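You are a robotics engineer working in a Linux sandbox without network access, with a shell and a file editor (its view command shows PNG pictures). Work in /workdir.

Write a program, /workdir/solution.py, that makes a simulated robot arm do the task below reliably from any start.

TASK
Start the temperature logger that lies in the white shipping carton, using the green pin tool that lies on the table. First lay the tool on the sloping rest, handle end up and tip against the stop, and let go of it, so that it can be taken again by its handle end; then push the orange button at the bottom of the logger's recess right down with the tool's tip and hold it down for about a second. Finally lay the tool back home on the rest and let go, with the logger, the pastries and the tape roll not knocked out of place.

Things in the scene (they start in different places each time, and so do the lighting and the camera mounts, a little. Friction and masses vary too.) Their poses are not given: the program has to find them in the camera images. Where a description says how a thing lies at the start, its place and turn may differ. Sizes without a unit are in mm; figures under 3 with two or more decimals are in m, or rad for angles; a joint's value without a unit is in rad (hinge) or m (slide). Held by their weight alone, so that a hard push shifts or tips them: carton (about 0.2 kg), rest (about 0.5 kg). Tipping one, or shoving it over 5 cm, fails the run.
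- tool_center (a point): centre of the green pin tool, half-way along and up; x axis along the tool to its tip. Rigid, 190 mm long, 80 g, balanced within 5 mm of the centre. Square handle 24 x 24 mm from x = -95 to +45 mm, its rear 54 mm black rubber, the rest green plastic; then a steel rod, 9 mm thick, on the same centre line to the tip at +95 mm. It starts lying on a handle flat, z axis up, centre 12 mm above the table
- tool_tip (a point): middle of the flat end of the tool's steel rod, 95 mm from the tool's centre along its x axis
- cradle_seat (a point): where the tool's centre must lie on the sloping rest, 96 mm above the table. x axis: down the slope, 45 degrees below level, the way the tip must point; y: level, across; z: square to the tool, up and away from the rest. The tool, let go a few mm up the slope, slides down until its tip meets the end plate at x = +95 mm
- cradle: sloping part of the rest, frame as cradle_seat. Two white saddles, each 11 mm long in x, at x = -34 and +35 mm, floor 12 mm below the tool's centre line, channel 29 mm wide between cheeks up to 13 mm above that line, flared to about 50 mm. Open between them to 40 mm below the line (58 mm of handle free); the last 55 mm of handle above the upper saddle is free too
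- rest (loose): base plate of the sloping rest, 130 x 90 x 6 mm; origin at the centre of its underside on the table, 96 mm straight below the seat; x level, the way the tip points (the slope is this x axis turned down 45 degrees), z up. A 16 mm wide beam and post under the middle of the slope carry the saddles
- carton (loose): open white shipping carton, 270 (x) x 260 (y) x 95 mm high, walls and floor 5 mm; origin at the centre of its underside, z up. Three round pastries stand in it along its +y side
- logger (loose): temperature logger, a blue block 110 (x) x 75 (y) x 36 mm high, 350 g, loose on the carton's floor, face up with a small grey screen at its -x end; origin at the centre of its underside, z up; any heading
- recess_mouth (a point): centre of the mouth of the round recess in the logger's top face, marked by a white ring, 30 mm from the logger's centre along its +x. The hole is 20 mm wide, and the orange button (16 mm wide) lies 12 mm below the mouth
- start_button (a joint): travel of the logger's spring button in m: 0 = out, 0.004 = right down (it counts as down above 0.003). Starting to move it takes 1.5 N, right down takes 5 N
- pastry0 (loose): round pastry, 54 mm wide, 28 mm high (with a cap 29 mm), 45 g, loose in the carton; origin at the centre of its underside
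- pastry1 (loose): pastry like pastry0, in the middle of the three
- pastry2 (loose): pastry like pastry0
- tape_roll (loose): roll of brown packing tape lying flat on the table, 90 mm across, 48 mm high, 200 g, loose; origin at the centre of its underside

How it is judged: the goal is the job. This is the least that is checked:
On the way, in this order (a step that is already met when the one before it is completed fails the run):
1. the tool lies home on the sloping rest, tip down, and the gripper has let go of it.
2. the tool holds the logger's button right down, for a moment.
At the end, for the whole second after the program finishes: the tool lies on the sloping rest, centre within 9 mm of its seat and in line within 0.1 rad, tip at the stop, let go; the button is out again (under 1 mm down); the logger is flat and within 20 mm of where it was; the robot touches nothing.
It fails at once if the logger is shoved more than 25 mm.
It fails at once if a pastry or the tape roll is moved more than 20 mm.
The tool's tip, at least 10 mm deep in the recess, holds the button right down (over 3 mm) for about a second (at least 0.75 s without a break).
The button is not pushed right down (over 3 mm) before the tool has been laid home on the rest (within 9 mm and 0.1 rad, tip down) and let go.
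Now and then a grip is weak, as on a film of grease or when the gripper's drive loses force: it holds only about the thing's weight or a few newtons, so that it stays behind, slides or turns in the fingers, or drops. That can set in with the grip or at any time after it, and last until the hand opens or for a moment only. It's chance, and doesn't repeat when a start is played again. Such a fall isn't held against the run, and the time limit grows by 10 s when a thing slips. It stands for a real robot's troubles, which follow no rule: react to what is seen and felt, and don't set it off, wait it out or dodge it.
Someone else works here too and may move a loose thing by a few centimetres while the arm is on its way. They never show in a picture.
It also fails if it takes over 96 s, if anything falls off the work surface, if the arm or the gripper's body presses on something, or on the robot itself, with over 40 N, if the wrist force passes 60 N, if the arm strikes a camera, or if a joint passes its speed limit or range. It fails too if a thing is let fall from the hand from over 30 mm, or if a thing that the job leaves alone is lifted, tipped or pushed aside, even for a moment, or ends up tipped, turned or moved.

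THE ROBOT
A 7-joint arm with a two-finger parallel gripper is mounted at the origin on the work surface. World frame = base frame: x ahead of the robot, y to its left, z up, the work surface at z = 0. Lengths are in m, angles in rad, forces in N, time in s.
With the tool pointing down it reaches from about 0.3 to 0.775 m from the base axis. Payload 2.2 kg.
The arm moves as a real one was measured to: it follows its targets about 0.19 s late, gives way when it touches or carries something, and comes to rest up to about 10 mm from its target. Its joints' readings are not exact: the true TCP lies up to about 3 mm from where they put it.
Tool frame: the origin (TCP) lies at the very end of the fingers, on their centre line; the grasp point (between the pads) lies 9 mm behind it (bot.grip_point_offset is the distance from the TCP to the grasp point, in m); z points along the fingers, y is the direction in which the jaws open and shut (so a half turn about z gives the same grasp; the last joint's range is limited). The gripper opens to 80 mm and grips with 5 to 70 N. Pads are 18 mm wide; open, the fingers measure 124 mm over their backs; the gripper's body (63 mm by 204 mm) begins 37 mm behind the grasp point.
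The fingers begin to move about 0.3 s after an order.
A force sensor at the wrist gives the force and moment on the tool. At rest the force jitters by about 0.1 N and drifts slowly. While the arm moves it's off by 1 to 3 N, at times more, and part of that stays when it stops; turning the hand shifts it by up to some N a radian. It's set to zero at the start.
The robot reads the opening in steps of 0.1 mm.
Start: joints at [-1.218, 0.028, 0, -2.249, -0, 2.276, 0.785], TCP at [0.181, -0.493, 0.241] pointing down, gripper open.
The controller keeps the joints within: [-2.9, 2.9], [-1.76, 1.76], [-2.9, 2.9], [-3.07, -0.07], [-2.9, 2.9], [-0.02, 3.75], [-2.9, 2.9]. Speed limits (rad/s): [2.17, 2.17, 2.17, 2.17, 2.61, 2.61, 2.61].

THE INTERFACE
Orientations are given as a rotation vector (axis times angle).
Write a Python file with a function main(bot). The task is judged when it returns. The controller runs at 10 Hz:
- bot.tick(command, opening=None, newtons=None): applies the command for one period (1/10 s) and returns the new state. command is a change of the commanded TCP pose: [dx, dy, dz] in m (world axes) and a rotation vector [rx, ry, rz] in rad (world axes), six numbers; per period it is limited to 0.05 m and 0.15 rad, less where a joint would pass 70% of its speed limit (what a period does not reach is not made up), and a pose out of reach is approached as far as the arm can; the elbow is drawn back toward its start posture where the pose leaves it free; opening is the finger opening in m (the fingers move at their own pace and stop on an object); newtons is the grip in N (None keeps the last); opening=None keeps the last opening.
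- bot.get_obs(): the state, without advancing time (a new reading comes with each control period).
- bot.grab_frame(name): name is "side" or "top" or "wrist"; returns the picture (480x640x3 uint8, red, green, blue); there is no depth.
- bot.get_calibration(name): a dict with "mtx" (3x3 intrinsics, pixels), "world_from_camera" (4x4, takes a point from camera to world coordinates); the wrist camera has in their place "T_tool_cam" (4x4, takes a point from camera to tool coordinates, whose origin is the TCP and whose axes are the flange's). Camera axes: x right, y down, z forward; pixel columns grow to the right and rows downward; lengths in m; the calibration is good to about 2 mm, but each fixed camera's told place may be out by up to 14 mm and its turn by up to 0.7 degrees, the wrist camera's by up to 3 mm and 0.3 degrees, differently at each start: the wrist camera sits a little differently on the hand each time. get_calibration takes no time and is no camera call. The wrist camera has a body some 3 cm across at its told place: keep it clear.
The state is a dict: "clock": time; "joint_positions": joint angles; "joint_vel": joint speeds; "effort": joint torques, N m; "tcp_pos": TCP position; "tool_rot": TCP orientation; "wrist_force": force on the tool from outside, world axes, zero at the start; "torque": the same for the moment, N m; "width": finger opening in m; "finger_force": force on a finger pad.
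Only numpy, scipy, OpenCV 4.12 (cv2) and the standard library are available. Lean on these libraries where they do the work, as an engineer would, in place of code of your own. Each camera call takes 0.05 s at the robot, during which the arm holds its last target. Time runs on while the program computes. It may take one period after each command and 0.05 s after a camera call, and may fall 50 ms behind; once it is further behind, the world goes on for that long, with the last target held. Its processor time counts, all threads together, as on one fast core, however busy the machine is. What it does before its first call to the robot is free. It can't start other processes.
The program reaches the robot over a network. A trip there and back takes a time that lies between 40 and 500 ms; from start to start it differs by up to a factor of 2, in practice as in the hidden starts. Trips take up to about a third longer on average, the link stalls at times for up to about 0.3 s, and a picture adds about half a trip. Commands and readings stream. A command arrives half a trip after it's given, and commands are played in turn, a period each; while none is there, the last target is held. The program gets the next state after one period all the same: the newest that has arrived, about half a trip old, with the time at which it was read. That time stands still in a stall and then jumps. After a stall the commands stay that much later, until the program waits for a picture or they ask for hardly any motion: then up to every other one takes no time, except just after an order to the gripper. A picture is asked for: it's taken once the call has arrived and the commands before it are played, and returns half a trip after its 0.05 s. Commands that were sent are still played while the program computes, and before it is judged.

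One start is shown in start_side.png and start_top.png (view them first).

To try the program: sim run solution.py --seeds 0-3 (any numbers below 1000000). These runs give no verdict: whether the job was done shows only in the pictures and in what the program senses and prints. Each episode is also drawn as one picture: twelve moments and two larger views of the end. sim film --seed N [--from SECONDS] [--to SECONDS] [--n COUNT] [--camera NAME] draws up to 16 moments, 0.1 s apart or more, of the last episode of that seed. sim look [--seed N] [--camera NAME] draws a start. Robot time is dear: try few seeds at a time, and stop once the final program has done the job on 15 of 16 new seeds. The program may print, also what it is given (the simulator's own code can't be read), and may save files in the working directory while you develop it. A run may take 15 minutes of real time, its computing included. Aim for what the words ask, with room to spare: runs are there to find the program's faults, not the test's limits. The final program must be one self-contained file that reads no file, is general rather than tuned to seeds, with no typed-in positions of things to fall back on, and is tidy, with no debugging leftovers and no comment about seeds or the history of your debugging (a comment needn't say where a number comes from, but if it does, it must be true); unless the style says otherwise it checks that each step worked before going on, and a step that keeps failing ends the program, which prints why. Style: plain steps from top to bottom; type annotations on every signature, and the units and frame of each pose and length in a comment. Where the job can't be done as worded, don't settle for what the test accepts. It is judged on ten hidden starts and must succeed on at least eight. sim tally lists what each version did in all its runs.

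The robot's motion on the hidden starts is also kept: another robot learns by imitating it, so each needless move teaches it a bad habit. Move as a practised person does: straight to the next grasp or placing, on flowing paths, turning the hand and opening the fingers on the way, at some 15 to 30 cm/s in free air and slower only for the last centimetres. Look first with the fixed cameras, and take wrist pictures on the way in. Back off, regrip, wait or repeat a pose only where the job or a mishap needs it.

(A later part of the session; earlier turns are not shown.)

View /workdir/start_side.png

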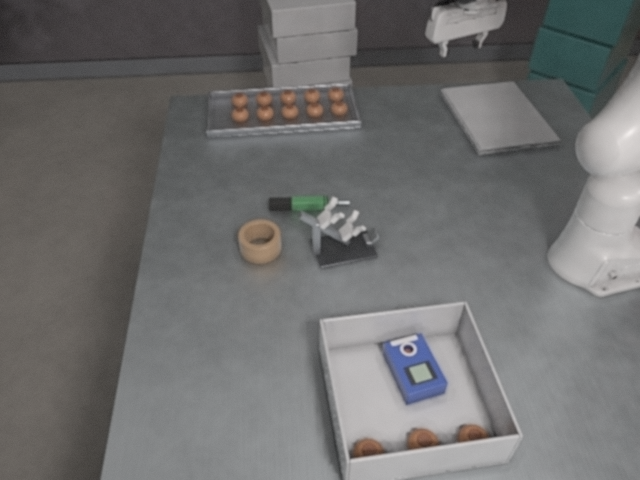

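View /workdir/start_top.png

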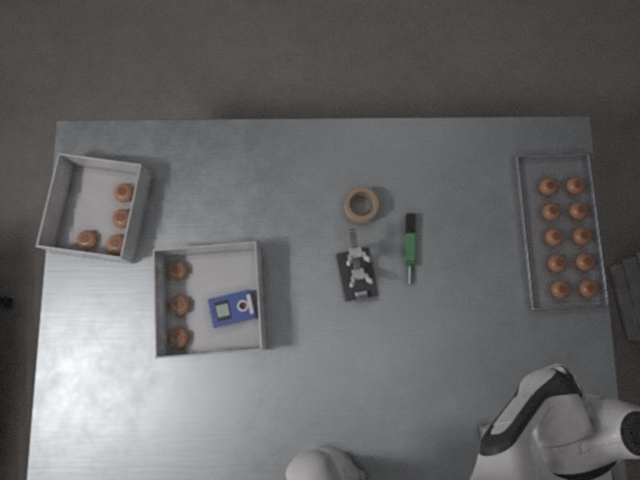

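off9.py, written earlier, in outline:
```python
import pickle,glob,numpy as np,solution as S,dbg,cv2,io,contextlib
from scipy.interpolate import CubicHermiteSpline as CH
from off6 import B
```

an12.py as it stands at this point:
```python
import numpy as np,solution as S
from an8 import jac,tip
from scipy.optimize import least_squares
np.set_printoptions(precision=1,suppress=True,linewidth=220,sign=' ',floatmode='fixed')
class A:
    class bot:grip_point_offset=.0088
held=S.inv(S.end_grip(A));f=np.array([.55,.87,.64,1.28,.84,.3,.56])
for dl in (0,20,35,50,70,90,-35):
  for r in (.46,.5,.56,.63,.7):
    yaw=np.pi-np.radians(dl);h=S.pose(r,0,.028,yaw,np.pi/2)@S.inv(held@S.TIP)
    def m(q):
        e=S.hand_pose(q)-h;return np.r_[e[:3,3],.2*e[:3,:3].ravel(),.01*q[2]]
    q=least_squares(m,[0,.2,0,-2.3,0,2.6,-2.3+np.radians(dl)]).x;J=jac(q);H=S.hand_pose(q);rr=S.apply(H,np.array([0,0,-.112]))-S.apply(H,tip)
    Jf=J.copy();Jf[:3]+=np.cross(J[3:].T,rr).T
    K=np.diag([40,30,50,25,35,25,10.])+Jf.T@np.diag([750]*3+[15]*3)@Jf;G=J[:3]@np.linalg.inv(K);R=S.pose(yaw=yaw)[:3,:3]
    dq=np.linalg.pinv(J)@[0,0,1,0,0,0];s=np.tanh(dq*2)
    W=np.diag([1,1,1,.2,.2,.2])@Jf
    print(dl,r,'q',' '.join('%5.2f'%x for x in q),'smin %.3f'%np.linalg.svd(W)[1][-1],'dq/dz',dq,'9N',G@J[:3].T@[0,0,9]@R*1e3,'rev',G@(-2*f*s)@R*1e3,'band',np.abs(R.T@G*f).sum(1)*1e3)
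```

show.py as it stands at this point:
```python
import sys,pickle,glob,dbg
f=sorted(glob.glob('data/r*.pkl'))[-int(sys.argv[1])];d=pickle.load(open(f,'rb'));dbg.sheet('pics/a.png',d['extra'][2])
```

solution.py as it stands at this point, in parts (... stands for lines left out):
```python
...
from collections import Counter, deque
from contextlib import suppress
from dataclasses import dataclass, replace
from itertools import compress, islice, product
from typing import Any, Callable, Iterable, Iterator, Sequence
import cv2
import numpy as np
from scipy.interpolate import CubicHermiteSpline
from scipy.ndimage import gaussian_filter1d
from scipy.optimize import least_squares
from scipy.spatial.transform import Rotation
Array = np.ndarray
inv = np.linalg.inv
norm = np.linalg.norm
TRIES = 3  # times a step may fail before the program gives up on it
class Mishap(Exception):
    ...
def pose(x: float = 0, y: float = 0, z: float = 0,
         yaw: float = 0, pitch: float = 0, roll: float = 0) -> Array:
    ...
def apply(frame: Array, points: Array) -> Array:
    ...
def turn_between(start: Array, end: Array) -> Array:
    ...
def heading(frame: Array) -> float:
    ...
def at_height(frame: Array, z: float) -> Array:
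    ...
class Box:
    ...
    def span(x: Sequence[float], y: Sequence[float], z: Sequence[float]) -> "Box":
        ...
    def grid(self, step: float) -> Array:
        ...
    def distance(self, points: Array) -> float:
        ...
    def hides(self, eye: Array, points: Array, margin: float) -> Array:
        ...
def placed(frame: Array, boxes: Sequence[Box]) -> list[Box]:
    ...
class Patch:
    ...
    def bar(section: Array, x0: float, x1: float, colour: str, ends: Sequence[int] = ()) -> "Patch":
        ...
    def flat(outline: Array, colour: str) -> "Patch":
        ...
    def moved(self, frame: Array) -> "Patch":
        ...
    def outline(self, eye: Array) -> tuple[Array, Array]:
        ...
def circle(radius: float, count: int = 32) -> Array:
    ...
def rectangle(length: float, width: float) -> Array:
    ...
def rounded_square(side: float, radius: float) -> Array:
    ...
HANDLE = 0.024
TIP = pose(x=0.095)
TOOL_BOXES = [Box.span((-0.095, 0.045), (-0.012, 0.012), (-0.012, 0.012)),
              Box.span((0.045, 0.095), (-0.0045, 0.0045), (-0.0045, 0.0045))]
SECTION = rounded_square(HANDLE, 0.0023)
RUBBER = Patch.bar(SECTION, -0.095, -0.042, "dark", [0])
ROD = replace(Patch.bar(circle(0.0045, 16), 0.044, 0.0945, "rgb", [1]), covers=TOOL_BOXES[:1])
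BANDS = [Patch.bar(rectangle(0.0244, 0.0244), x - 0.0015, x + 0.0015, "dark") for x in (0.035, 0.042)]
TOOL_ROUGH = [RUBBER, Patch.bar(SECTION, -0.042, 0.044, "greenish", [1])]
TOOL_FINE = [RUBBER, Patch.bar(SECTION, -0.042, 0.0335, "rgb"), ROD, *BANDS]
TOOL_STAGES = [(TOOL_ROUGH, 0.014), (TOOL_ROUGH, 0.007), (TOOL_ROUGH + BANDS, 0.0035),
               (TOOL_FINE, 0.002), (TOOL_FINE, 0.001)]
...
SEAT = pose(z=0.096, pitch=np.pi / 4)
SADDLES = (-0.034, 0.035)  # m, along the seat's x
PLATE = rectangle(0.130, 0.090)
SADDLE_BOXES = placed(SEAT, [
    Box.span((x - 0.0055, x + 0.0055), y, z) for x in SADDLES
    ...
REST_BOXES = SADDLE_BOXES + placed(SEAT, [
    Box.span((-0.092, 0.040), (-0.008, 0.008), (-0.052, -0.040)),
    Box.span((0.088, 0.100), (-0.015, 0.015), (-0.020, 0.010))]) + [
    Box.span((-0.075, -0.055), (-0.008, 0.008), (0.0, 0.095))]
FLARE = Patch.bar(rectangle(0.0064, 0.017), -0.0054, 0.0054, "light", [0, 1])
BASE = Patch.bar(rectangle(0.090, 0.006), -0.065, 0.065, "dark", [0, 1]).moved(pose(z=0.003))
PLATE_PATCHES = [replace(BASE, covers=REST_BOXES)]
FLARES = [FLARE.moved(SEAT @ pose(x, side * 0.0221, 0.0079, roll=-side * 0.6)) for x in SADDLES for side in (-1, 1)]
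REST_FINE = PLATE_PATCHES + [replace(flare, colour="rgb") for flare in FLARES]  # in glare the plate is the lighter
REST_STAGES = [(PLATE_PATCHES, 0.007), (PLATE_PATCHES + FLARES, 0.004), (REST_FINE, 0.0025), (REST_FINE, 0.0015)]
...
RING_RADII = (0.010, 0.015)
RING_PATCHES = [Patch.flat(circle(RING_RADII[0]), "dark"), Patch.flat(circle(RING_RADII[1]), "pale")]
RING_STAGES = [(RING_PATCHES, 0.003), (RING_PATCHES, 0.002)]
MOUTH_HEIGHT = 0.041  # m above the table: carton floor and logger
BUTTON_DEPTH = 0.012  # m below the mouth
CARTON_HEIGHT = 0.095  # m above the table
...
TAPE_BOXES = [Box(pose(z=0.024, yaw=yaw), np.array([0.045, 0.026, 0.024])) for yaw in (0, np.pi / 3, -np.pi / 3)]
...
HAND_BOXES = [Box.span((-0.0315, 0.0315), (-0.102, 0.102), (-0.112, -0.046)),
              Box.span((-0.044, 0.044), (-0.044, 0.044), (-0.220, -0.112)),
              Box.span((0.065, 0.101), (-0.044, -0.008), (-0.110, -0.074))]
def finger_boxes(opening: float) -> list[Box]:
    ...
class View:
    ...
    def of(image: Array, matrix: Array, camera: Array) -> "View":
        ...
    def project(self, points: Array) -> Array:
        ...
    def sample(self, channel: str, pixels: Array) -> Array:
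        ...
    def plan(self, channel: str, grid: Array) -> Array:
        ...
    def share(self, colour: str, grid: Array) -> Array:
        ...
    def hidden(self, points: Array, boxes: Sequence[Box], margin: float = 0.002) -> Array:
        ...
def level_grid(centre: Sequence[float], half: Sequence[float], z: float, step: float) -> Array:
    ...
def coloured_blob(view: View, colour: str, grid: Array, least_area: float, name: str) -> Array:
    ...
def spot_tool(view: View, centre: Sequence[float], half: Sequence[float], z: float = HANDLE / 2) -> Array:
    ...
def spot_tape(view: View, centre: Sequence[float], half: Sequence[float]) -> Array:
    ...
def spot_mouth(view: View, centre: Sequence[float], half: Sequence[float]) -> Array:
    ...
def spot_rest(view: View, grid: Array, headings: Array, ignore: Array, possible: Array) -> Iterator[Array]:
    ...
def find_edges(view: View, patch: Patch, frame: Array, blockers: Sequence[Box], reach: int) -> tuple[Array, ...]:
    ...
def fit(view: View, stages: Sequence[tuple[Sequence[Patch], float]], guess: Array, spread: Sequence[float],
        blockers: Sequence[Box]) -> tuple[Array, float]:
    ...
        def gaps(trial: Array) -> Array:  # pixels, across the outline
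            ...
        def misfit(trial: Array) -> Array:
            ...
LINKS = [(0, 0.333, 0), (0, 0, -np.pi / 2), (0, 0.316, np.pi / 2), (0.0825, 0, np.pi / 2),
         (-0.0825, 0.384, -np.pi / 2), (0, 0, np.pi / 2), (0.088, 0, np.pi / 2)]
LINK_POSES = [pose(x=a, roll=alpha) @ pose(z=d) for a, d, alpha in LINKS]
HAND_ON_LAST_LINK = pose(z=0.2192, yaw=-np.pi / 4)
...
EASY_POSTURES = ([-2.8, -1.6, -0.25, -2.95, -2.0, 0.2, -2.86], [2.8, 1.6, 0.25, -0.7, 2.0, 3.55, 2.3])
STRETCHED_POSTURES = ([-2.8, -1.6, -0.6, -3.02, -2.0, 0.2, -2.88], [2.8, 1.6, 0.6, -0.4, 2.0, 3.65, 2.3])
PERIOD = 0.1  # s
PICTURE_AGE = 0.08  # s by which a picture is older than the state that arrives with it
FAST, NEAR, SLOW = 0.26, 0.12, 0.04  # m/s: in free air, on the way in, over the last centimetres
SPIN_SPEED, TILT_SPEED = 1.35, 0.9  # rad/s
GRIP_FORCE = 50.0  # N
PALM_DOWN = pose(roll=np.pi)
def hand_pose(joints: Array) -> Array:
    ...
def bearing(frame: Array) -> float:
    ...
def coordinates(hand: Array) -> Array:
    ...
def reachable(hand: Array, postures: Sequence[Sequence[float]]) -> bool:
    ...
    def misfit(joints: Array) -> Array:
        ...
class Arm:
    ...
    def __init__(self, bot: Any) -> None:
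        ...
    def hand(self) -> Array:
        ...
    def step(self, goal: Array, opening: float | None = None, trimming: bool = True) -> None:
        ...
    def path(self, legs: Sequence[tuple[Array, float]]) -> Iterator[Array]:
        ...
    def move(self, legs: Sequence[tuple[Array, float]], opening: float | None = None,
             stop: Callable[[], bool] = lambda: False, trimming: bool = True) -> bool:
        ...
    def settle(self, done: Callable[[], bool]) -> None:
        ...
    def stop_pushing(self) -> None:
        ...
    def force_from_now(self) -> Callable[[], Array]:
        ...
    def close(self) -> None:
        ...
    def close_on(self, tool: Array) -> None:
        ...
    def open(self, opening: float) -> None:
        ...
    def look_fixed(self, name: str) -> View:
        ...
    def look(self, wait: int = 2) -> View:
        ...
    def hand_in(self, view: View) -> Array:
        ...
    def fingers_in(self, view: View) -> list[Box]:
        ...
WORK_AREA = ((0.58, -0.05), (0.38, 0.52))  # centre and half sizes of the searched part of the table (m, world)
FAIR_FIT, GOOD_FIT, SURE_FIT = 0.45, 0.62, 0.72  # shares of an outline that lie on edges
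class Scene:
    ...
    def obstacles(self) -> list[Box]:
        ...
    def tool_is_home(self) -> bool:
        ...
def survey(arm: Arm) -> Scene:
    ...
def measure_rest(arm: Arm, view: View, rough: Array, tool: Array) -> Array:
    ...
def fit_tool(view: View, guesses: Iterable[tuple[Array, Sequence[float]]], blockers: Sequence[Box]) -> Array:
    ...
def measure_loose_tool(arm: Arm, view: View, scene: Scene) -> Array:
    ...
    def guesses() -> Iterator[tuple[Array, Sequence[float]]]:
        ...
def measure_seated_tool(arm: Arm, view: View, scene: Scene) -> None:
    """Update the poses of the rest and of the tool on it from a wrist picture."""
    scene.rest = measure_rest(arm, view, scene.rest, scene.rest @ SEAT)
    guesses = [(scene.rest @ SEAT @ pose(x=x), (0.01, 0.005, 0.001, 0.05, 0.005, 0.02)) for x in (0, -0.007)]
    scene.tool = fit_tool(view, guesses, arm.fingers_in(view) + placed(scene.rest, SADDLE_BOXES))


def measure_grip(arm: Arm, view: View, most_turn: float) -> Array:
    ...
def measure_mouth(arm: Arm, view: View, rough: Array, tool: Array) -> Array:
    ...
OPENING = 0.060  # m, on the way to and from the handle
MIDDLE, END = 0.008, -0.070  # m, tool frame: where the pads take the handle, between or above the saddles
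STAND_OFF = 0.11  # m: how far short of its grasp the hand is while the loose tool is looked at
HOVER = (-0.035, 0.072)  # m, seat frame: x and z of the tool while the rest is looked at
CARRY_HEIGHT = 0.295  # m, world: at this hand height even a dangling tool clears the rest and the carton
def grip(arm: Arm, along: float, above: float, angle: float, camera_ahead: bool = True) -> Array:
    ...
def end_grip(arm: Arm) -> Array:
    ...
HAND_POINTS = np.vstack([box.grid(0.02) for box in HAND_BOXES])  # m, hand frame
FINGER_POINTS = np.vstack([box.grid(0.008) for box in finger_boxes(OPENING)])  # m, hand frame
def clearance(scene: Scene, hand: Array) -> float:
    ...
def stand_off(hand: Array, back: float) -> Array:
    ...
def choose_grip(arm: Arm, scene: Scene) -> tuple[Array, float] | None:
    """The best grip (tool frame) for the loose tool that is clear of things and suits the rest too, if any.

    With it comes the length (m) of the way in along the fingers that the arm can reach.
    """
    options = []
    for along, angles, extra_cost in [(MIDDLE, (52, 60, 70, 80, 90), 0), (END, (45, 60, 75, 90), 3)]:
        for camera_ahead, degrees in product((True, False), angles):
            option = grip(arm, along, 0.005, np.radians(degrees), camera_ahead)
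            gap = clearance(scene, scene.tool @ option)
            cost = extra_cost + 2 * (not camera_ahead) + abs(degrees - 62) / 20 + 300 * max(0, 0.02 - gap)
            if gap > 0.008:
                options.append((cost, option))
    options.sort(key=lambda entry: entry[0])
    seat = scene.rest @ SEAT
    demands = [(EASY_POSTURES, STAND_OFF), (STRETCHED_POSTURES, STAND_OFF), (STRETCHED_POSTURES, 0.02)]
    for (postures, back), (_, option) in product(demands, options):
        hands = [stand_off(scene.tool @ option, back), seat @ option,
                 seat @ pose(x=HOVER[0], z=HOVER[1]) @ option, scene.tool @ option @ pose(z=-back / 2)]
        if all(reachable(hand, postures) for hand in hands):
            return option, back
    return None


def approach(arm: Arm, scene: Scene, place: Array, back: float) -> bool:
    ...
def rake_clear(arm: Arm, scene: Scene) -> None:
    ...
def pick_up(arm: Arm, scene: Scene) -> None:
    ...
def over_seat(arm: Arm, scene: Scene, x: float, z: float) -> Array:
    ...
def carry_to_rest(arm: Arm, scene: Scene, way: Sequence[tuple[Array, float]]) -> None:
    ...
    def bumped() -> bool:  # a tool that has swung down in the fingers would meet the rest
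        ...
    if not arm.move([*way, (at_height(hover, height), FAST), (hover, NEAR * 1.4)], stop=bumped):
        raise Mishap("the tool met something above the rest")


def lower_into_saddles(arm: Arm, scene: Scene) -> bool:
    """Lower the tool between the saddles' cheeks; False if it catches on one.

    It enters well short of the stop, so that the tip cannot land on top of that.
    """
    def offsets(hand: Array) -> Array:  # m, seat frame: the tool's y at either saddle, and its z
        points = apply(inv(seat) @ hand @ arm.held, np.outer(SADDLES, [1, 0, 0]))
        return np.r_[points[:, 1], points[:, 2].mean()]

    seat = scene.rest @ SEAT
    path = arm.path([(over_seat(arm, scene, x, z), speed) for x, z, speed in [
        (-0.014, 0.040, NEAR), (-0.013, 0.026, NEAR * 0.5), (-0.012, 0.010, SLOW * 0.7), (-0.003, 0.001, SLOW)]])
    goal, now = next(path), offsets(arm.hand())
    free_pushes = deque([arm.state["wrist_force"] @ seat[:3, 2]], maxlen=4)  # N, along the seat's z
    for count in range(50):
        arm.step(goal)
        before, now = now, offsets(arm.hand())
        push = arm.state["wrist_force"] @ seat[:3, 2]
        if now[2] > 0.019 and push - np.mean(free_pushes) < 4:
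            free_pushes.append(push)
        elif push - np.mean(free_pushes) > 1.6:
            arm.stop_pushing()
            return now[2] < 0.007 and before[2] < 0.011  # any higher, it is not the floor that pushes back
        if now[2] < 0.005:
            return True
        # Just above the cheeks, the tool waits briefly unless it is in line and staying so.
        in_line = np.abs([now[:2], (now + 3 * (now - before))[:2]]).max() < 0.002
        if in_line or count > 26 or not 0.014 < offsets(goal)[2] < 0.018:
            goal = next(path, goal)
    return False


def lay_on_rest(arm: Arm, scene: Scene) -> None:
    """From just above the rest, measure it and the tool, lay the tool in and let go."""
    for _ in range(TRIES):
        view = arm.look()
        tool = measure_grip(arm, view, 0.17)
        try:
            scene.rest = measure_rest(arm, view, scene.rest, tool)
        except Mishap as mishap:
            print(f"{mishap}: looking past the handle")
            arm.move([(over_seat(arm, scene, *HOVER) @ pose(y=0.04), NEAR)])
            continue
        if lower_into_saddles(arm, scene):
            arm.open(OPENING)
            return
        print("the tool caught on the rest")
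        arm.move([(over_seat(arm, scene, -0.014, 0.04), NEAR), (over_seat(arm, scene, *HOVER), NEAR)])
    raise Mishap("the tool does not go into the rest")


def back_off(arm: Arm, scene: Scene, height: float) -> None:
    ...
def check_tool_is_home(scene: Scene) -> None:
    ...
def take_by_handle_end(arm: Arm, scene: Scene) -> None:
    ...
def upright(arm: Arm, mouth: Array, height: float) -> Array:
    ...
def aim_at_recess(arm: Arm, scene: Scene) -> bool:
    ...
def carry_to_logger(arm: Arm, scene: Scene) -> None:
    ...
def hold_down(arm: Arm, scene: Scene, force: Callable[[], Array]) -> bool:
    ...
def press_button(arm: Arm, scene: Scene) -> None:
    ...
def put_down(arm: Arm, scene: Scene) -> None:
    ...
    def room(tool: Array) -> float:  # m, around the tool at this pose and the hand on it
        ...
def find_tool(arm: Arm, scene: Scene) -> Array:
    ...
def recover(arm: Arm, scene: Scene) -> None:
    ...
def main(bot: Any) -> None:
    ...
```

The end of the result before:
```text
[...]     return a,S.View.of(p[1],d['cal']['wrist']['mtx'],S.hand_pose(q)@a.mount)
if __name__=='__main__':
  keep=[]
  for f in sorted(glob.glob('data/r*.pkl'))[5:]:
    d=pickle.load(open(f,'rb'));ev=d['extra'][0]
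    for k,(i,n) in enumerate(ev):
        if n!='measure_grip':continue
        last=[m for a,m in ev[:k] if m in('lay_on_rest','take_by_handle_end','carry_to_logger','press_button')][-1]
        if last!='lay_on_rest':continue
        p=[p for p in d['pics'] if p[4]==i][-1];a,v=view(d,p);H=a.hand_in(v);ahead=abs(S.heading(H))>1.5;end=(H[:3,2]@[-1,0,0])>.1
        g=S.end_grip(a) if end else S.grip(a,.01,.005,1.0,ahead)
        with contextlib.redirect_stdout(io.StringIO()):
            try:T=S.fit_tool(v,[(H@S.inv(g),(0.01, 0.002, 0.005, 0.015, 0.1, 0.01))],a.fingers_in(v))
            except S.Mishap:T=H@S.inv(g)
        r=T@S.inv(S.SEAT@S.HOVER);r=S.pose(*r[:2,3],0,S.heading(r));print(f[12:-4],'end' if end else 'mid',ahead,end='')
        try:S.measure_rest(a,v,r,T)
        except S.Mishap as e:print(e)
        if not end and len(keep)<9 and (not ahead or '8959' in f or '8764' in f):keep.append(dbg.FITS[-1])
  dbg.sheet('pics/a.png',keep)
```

```bash
cd /workdir && echo '# d' >> dev.py && sim run dev.py --seeds 400 > o.txt; sed -n 1,60p o.txt | cut -c1-170; python show.py 1
```

View /workdir/pics/a.png

```text
seed 400: ran (34.63 s, 1.07 s of it while the program computed)
  peaks (forces smoothed over 0.04 s; joint_speed as a share of its limit): {'wrist_N': 8.54, 'joint_speed': 0.56}
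  printed:
    0.0 pick_up
    0.0 approach
       fit tool pos [ 576.5 -322.2   10.1] ypr [153.5   0.1   0. ] d [-0.6 -0.  -1.9] [-0.1  0.1  0. ] sup 0.86
       fit rest pos [ 546.9 -168.8   -4.6] ypr [168.5   0.1  -0.1] d [ 1.5 -8.1 -4.6] [-1.5  0.1 -0.1] sup 0.88
      7.3 close_on err [ 2.4 -1.1 -1.1] [ 0.2 -0.   0.2] F [-0.7  0.  -0. ] w 0.023738000000000002 ff 49.8 q [-0.56  0.95  0.06 -1.39 -0.08  1.99 -2.35]
    7.3 carry_to_rest
    9.6 lay_on_rest
       fit tool pos [ 511.4 -155.9  166.5] ypr [168.4  44.4  -0.8] d [-0.  -0.5  1.4] [0.6 0.6 0.2] sup 0.87
       held [13.7  0.3 -3.4] 69.4 tip [77.3 -0.6 25.4]
       fit rest pos [ 544.7 -164.9    0.9] ypr [168.8  -0.3  -0. ] d [-1.7 -0.1  0.9] [ 0.3 -0.3 -0. ] sup 0.92
    10.2 lower_into_saddles
       seat offset [-2.6 -1.6  4.6]
      13.1 open err [-1.3 -0.6 -1.2] [0.1 0.1 0. ] F [-0.1 -0.6  0.1] w 0.039468 ff 0.0 q [-0.45  0.4   0.18 -2.43  0.17  3.24 -2.63]
    13.1 back_off
       fit rest pos [ 544.5 -169.1   -2. ] ypr [168.4  -0.4   0.8] d [ 0.4  0.2 -2. ] [-0.4 -0.4  0.8] sup 0.8
       fit tool pos [ 544.7 -167.4   93.2] ypr [170.   44.7   2.4] d [ 1.2 -0.4  0. ] [0.6 0.1 0.6] sup 0.85
    15.0 take_by_handle_end
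      17.1 close_on err [-2.8  1.6  0.9] [ 0.2 -0.5  0. ] F [-0.5 -0.   0.1] w 0.023452 ff 49.9 q [-0.27  0.6  -0.01 -1.66 -0.05  1.99 -2.4 ]
       fit tool pos [ 531.1 -164.   118.1] ypr [169.9  45.3   2.5] d [-0.  -1.1  0.5] [-0.3 -0.1 -0. ] sup 0.86
       held [-63.9   0.8  -7.6] 29.6 tip [ 85.1   1.6 134.4]
    18.1 carry_to_logger
       fit tool pos [515.2  94.2 215.8] ypr [-161.8   89.3    8.1] d [ 0.9 -0.  -0.3] [-0.   0.3  0.1] sup 0.75
       held [-64.7   0.7  -7.6] 29.3 tip [ 84.8   1.7 135.5]
       fit ring pos [521.3  95.7  40.2] ypr [-0.  0. -0.] d [-0.1 -1.5 -0.8] [-0.  0. -0.] sup 0.92
    21.8 press_button
       fit tool pos [518.3  95.1 151.8] ypr [104.6  89.2 -85. ] d [ 0.6 -0.1 -0.4] [0.  0.1 0.1] sup 0.76
       held [-65.3   0.9  -7.4] 29.2 tip [ 84.7   1.8 136.3]
       fit ring pos [521.   96.1  40.3] ypr [-0.  0. -0.] d [ 0.9 -1.6 -0.7] [-0.  0. -0.] sup 0.89
    25.4 carry_to_rest
    28.3 lay_on_rest
       fit tool pos [ 524.9 -163.2  171.4] ypr [170.4  42.6   2. ] d [-1.6  0.2  0.8] [ 0.  -0.3 -0.1] sup 0.84
       held [-63.8   0.7  -7.8] 29.5 tip [ 85.1   1.5 134.3]
       fit rest pos [ 544.9 -170.3   -0.6] ypr [168.4  -0.1   0.7] d [-0.6  1.1 -0.6] [ 0.  -0.1  0.7] sup 0.8
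    28.7 lower_into_saddles
       seat offset [-5.4 -1.7  3.2]
      31.8 open err [-3.5  0.3 -2.3] [-0.3  0.4  0.4] F [-0.5 -0.3  0.2] w 0.037466 ff 0.0 q [-0.23  0.6  -0.06 -1.64  0.01  1.98 -2.44]
    31.8 back_off
       fit rest pos [ 543.9 -169.5   -1.7] ypr [168.3  -0.3   0.9] d [-2.7 -0.5 -1.7] [-0.  -0.3  0.9] sup 0.78
       fit tool pos [ 544.  -167.5   92.9] ypr [167.7  44.7   0.1] d [ 1.6 -0.5 -0.4] [-1.   0.  -0.1] sup 0.85
    done at 33.2 s: the logger is started and the tool lies home on the rest
    /workdir/data/r1799222221.6.pkl
seed 400 drawn, picture: /workdir/pics/film_56_400.png
1 run
```

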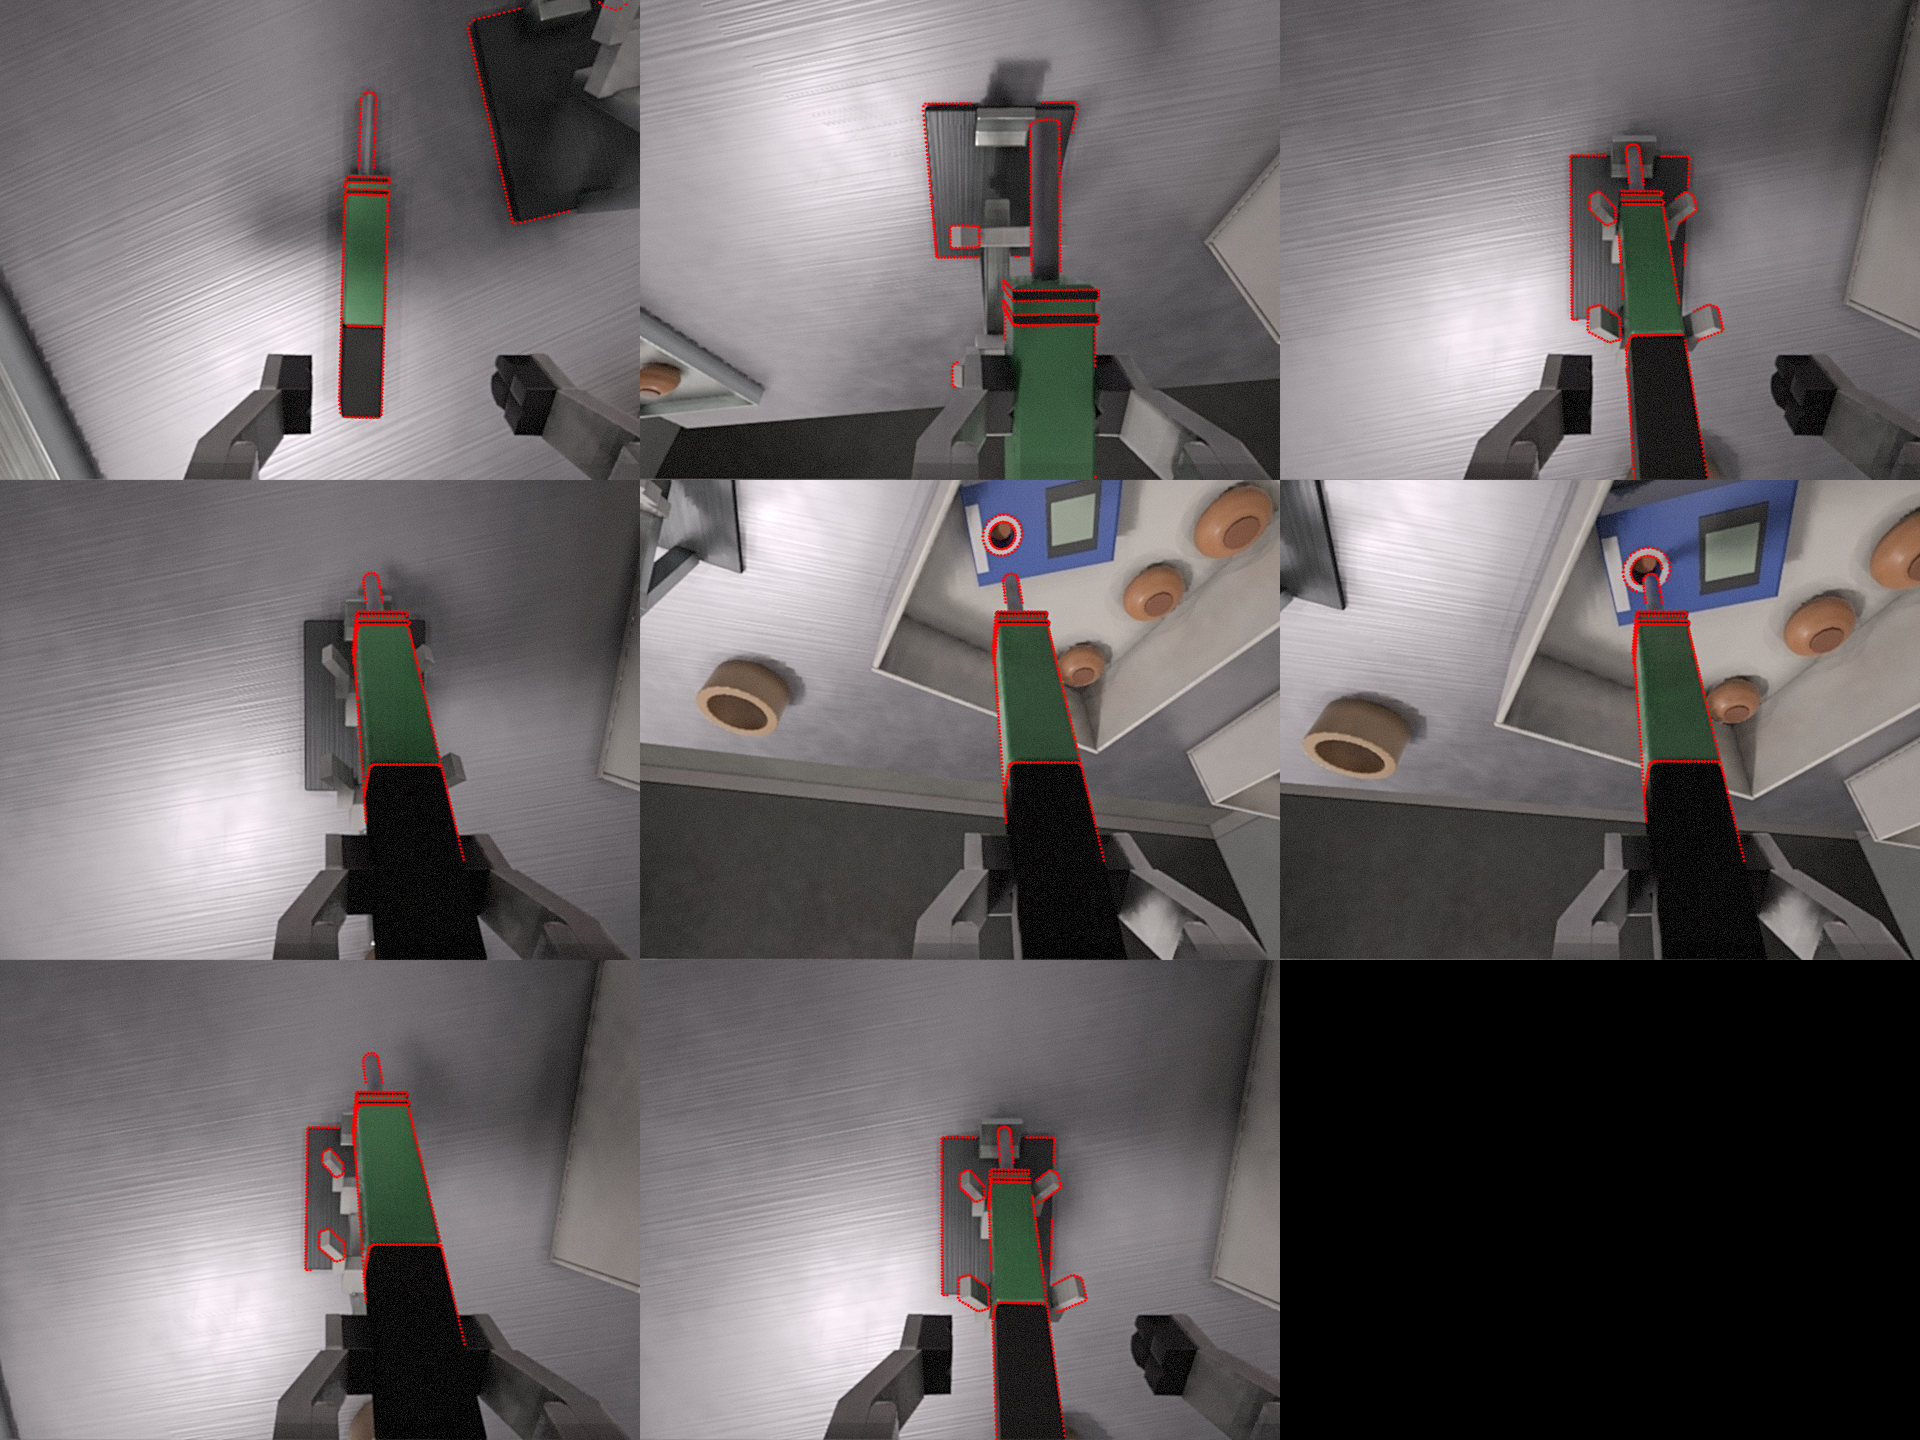

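```bash
cd /workdir && python - <<'E'
import cv2,numpy as np
a=cv2.imread('pics/film_55_400.png');b=cv2.imread('pics/film_56_400.png')
c=[cv2.resize(x[800:1125,240:460],None,fx=3.2,fy=3.2,interpolation=cv2.INTER_CUBIC) for x in(a,b)]
s=np.vstack([np.hstack([cv2.resize(x[y+40:y+120,u+110:u+200],(360,347),interpolation=cv2.INTER_CUBIC) for x,y,u in row]) for row in[[(a,225,300)],[(a,225,600)],[(a,450,0)]]])[:1040]
cv2.imwrite('pics/b.png',cv2.convertScaleAbs(np.hstack(c+[s]),alpha=1.5))
E
```

View /workdir/pics/b.png

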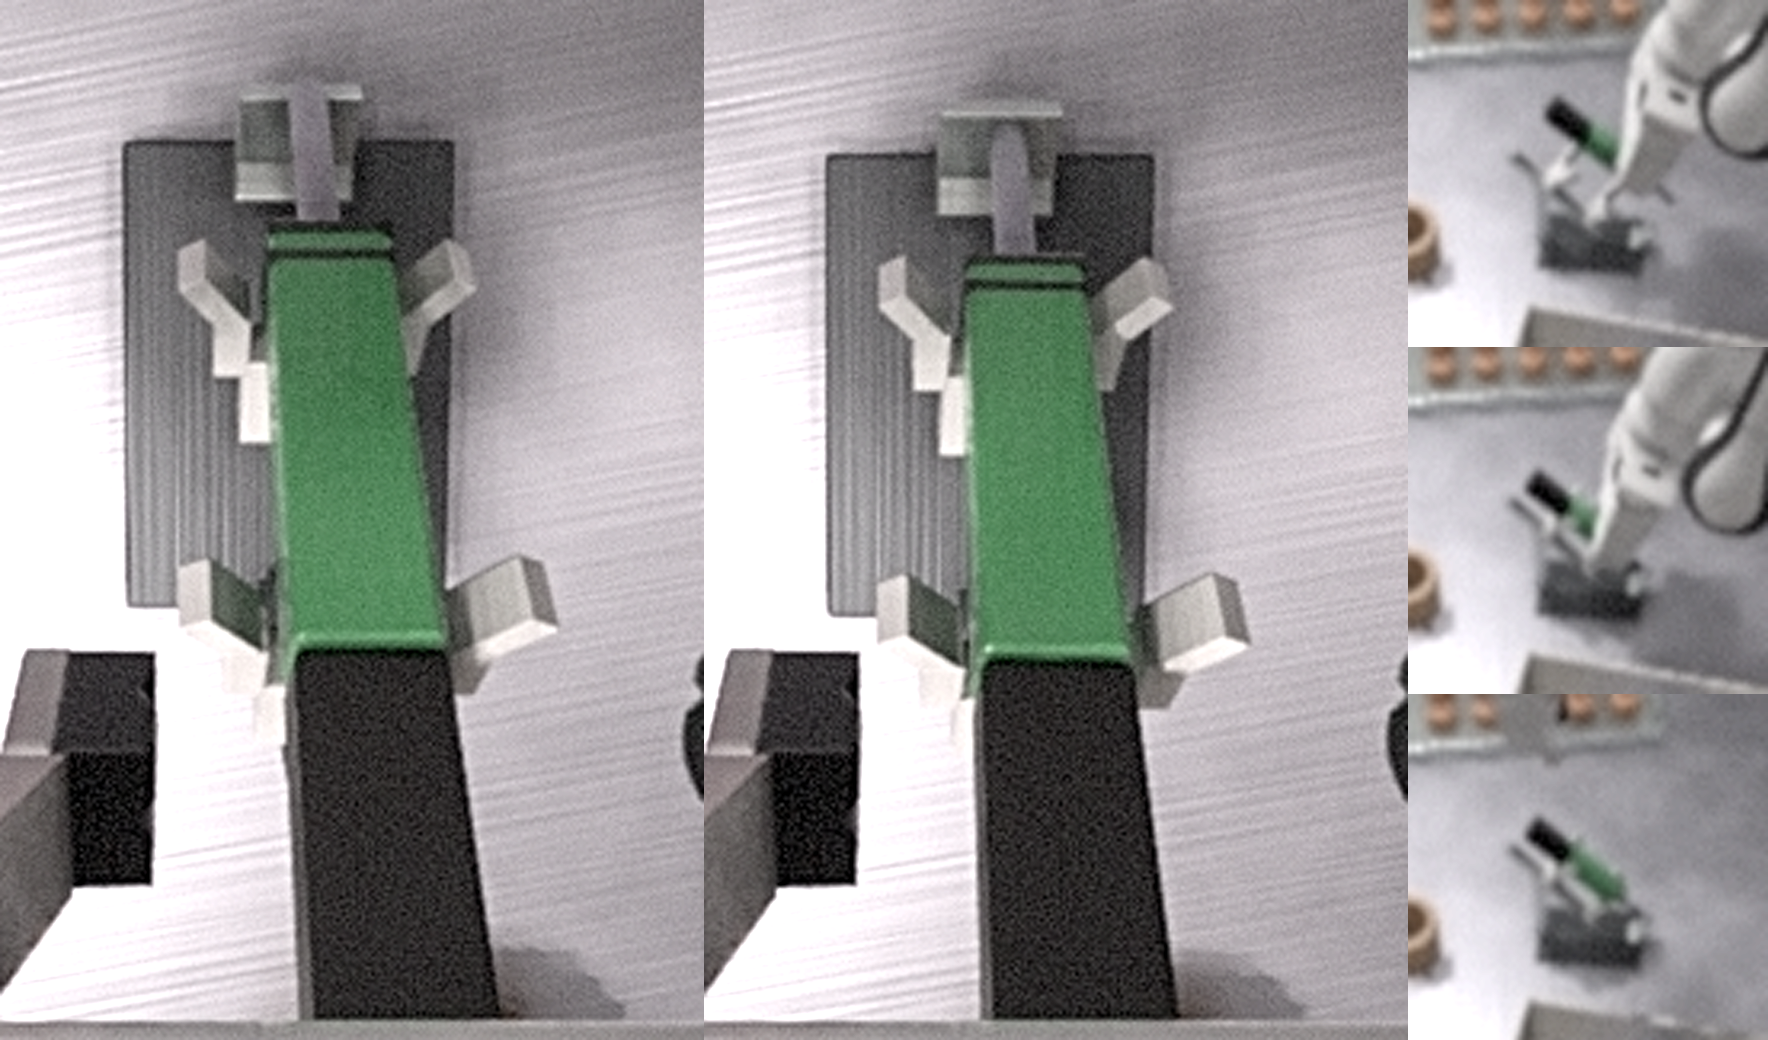

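```bash
cd /workdir && python - <<'E'
s=open('solution.py').read()
old='''    guesses = [(scene.rest @ SEAT @ pose(x=x), (0.01, 0.005, 0.001, 0.05, 0.005, 0.02)) for x in (0, -0.007)]
'''
new='''    seat = scene.rest @ SEAT
    guesses = [(seat @ pose(x=x), (0.01, 0.005, 0.001, 0.05, 0.005, 0.02)) for x in (0, -0.007)]
    # Friction can also hold the tip high on the stop, with the handle on the upper saddle alone.
    guesses += [(seat @ pose(x=SADDLES[0], pitch=-tilt) @ pose(x=-SADDLES[0]), (0.01, 0.005, 0.002, 0.05, 0.02, 0.02))
                for tilt in (0.05, 0.1)]
'''
assert old in s;s=s.replace(old,new)
old="(-0.014, 0.040, NEAR), (-0.013, 0.026, NEAR * 0.5), (-0.012, 0.010, SLOW * 0.7), (-0.003, 0.001, SLOW)]])"
assert old in s
s=s.replace(old,"(-0.016, 0.040, NEAR), (-0.015, 0.026, NEAR * 0.5), (-0.014, 0.010, SLOW * 0.7), (-0.006, 0.001, SLOW)]])")
s=s.replace("over_seat(arm, scene, -0.014, 0.04)","over_seat(arm, scene, -0.016, 0.04)")
s=s.replace("    It enters well short of the stop, so that the tip cannot land on top of that.","    It stays short of the stop, so that the tip cannot land or wedge on that, and slides home when let go.")
open('solution.py','w').write(s)
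E
cat > off25.py <<'E'
import pickle,glob,cv2,numpy as np,solution as S,dbg
from off9 import view
np.set_printoptions(precision=1,suppress=True)
d=pickle.load(open(sorted(glob.glob('data/r*.pkl'))[-1],'rb'));a,v=view(d,d['pics'][-1])
for f in('55','56'):
    im=cv2.resize(cv2.imread(f'pics/film_{f}_400.png')[675:1125,:600,::-1],(640,480),interpolation=cv2.INTER_CUBIC)
    w=S.View.of(im,v.matrix,v.camera);r=S.pose(.544,-.169,0,np.radians(168));sc=S.Scene(r,r,r,r,r);S.measure_seated_tool(a,w,sc);D=S.inv(sc.rest@S.SEAT)@sc.tool
    print(sc.tool_is_home(),D[:3,3]*1e3,D[:3,0]*100)
E
python off25.py
cat > an12.py <<'E'
import pickle,glob,numpy as np,solution as S,dbg,io,contextlib
from off9 import view
np.set_printoptions(precision=1,suppress=True,linewidth=200,sign=' ',floatmode='fixed')
C=pickle.load(open('cases.pkl','rb'))
for f in sorted(glob.glob('data/r*.pkl'))[12:]:
    d=pickle.load(open(f,'rb'));ev=d['extra'][0];L=d['log']
    for k,(i,n) in enumerate(ev):
        if n!='back_off' or ev[k-1][1]!='open':continue
        before=[p for p in d['pics'] if p[4]<=i][-1];c=[c for c in C if c[0]==f[12:-4] and c[2][4]==before[4]]
        if not c:continue
        _,_,p,T,r=c[0];a,v=view(d,p)
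        with contextlib.redirect_stdout(io.StringIO()):
          try:
            r=S.measure_rest(a,v,r,T);held=S.inv(a.hand_in(v))@T
            rel=S.inv(r@S.SEAT)@S.hand_pose(L[i-1][3]['joint_positions'])@held
            a2,v2=view(d,[p for p in d['pics'] if p[4]>i][0]);sc=S.Scene(r,r,r,r,r);S.measure_seated_tool(a2,v2,sc);D=S.inv(sc.rest@S.SEAT)@sc.tool
          except Exception as e:continue
        print(f[12:-4],'release',rel[:3,3]*1e3,'tip',(rel@S.TIP)[:3,3]*1e3-[95,0,0],'after',D[:3,3]*1e3,D[1:3,0]*100)
E
python an12.py
```

```text
   fit rest pos [ 545.  -173.6   -0.8] ypr [168.2  -0.3   0.8] d [-1.1  0.5 -0.8] [-3.8 -0.3  0.8] sup 0.69
   fit rest pos [ 524.1 -169.8   -3.5] ypr [168.4   0.1  -0.3] d [-0.2  0.8 -3.5] [-3.6  0.1 -0.3] sup 0.22
   fit rest pos [ 507.3 -166.4   -3.7] ypr [168.3  -0.   -0.2] d [ 0.4  1.5 -3.7] [ 0.3 -0.  -0.2] sup 0.13
   fit rest pos [ 540.4 -162.2   -0.4] ypr [-177.3   -0.1   -0.1] d [-4.3  1.5 -0.4] [-1.3 -0.1 -0.1] sup 0.23
   fit rest pos [ 553.2 -162.    -0.6] ypr [-175.7    0.1    0.1] d [ 2.8  0.8 -0.6] [0.3 0.1 0.1] sup 0.23
   fit rest pos [ 493.9 -163.6   -2.2] ypr [168.5   0.   -0. ] d [-2.4  2.1 -2.2] [ 0.5  0.  -0. ] sup 0.1
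   fit tool pos [ 546.  -169.8   94. ] ypr [169.2  44.8   1.6] d [ 1.  -2.7 -0.6] [0.2 0.1 0.3] sup 0.41
   fit tool pos [ 546.  -169.8   94.1] ypr [169.2  44.8   1.6] d [ 8.  -2.7 -0.6] [0.2 0.1 0.3] sup 0.41
   fit tool pos [ 543.2 -169.6   96.3] ypr [169.8  41.3   1.8] d [ 1.5 -2.2  1.2] [ 0.7 -0.6  0.2] sup 0.82
   fit tool pos [ 543.3 -169.6   95.6] ypr [169.9  40.7   2.2] d [ 1.8 -2.3 -1.2] [0.8 1.7 0.5] sup 0.86
True [ 1.8 -2.3  2.4] [99.7  1.4  7. ]
   fit rest pos [ 548.3 -175.1   -2.6] ypr [167.9  -0.1   0.6] d [-0.8  2.  -2.6] [-0.1 -0.1  0.6] sup 0.62
   fit rest pos [ 524.  -170.3   -3.6] ypr [168.1  -0.   -0.2] d [-0.3  1.3 -3.6] [ 0.1 -0.  -0.2] sup 0.2
   fit rest pos [ 507.8 -166.8   -2.5] ypr [168.2  -0.   -0.2] d [-0.2  1.8 -2.5] [ 0.2 -0.  -0.2] sup 0.15
   fit rest pos [ 543.7 -163.2    1.8] ypr [-176.6   -0.2    0.1] d [-3.5  2.5  1.8] [-0.6 -0.2  0.1] sup 0.26
   fit rest pos [ 555.6 -164.7   -1.4] ypr [-176.2    0.1    0.3] d [ 4.4 -0.6 -1.4] [-0.2  0.1  0.3] sup 0.27
   fit rest pos [ 492.8 -163.6   -2.3] ypr [168.2   0.   -0. ] d [-1.3  2.4 -2.3] [ 0.2  0.  -0. ] sup 0.1
   fit tool pos [ 548.3 -172.3   91.8] ypr [168.5  44.9   1.2] d [ 1.7 -1.7 -0.5] [-0.1  0.1  0.4] sup 0.86
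True [ 1.7 -1.7 -0.5] [100.   -0.1  -0.1]
8959.9 release [-6.6  1.8  6.0] tip [-6.6  1.4  3.7] after [ 1.2  2.1  0.4] [-0.1 -0.1]
8959.9 release [-6.0  1.6  3.6] tip [-6.0  1.4  3.6] after [ 1.0  1.9  0.3] [-0.0 -0.0]
9545.7 release [-4.3  0.8  2.5] tip [-4.3  0.6  2.1] after [ 1.7  1.2 -0.3] [-0.3 -0.0]
9545.7 release [-6.5  0.3  3.2] tip [-6.5 -0.1  2.8] after [ 2.0  0.2 -0.5] [-2.1 -0.1]
9546.7 release [-5.2  1.2  4.1] tip [-5.2  1.2  3.3] after [ 0.5  1.7  2.2] [ 0.7  0.7]
9546.7 release [-6.2 -0.6  3.4] tip [-6.2 -0.9  3.3] after [ 1.9 -0.3 -0.4] [-1.4 -0.1]
9547.3 release [-2.7  1.3  1.8] tip [-2.7  0.5  2.9] after [ 1.1  1.4  0.8] [-0.7  0.2]
9547.3 release [-4.9 -0.6  2.6] tip [-4.9 -1.5  1.7] after [ 1.5  0.3  0.2] [-3.1 -0.0]
9547.8 release [-3.9  3.5  1.7] tip [-3.9  2.9  1.4] after [ 1.3  1.7  0.0] [-0.3  0.1]
9547.8 release [-7.1  0.2  0.1] tip [-7.1  0.3  0.0] after [ 1.6  1.5 -0.0] [-1.2 -0.0]
9662.9 release [-3.2  1.3  1.2] tip [-3.2  0.9  2.1] after [ 1.1  1.5  0.9] [ 0.1  0.3]
9662.9 release [-6.5  2.0 -0.5] tip [-6.5  2.6 -1.8] after [ 1.7  1.1 -0.3] [ 0.8 -0.1]
9685.0 release [-4.5  1.9  6.1] tip [-4.8  0.4 -1.9] after [ 1.2  1.2 -0.1] [ 0.6  0.1]
9685.0 release [-7.0  0.1  4.0] tip [-7.0  0.0  3.8] after [ 1.5 -0.6 -0.1] [-1.7  0.0]
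9712.2 release [-4.6  0.6  1.7] tip [-4.7  1.0  4.1] after [ 1.7  1.9 -0.0] [-0.4  0.0]
9776.6 release [-4.3 -0.5  2.7] tip [-4.3 -1.9  1.4] after [ 1.2  0.3  0.2] [-0.5  0.0]
9776.6 release [-4.6 -0.3  3.5] tip [-4.7 -0.9 -0.6] after [ 1.4 -0.3  0.2] [ 0.8 -0.2]
9776.6 release [-5.3  0.4  1.5] tip [-5.3  0.5  1.5] after [ 1.2  1.1  0.2] [-0.3  0.1]
0038.2 release [-4.5  1.1  0.3] tip [-4.5  1.0  0.0] after [ 1.7  0.9 -0.3] [ 0.3 -0.1]
0038.2 release [-6.2  1.2  3.8] tip [-6.2  1.9  4.0] after [ 1.1  1.7  1.7] [-0.2  0.7]
0039.3 release [-5.2  1.6  2.8] tip [-5.2  1.5  2.7] after [ 0.9  1.4  0.5] [-0.1  0.1]
0039.3 release [-5.1 -0.5  1.9] tip [-5.1 -0.7  1.7] after [ 1.5  0.3  0.3] [-1.3 -0.4]
0192.1 release [-5.3  2.0  2.7] tip [-5.3  2.2  2.6] after [ 1.1  1.7  0.5] [-0.3  0.1]
0192.1 release [-6.2 -0.3  3.4] tip [-6.2 -0.4  3.4] after [ 1.0  0.4  0.6] [-1.3  0.2]
0195.2 release [-3.3 -0.7  1.0] tip [-3.3 -2.1 -0.6] after [ 1.5 -0.1 -0.1] [-0.2 -0.1]
0195.2 release [-4.2  1.2  0.9] tip [-4.2  1.1  1.4] after [ 1.3  1.7  0.2] [ 0.3  0.0]
0201.2 release [-6.7  0.9  3.6] tip [-6.7  1.0  3.8] after [ 1.4  1.4  0.1] [ 0.2  0.1]
0201.2 release [-5.5  1.5  2.0] tip [-5.5  1.7  2.0] after [-0.3 -0.6  0.6] [ 1.3  0.1]
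1062.8 release [-1.6 -0.0  2.6] tip [-1.6  0.4  2.9] after [ 1.5  0.7  0.5] [ 0.9  0.2]
1062.8 release [-14.1  -1.5  -1.6] tip [-14.1  -2.6  -3.4] after [ 1.8 -0.3 -0.5] [-2.3 -0.1]
1073.3 release [-3.1 -0.4  1.0] tip [-3.1 -0.9  1.5] after [ 1.4 -0.2 -0.0] [ 1.0  0.1]
1073.3 release [-6.3  0.1  4.1] tip [-6.3  0.0  4.4] after [ 0.8  0.4  2.2] [-3.0  0.7]
1086.3 release [-5.4  0.0  1.2] tip [-5.4  0.7  1.5] after [ 1.3  1.1  0.3] [ 1.2 -0.1]
1086.3 release [-6.1  0.6  6.0] tip [-6.1 -0.0  5.6] after [-1.3 -1.5  1.9] [-0.8  0.5]
1258.0 release [-4.6  0.3  0.5] tip [-4.6  0.4  0.4] after [ 1.3 -0.2 -0.1] [ 0.7 -0.1]
1258.0 release [-3.2  0.5  0.9] tip [-3.2  0.6  1.6] after [ 1.3  0.8 -0.1] [ 0.3 -0.1]
1262.6 release [-4.3 -0.3  6.9] tip [-4.7 -0.7 -1.1] after [ 1.8 -1.2  0.5] [ 2.6  0.2]
1262.6 release [-2.7  0.1  0.6] tip [-2.7 -0.1  1.2] after [ 2.1  0.2 -0.6] [-0.9 -0.1]
1267.2 release [-6.0  0.3  2.6] tip [-6.0  0.3  2.3] after [ 1.6  1.0 -0.4] [ 0.2  0.0]
1267.2 release [-6.0 -0.0  2.1] tip [-6.0 -0.5  2.0] after [ 2.3  0.8 -1.0] [-1.5  0.4]
1287.6 release [-7.0 -0.8  1.7] tip [-7.0 -0.8  0.1] after [ 2.0 -2.4 -0.3] [ 2.3 -0.2]
1287.6 release [-3.2  0.6  3.9] tip [-3.2  0.9  5.1] after [ 1.7  1.2 -0.2] [ 0.8 -0.2]
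```

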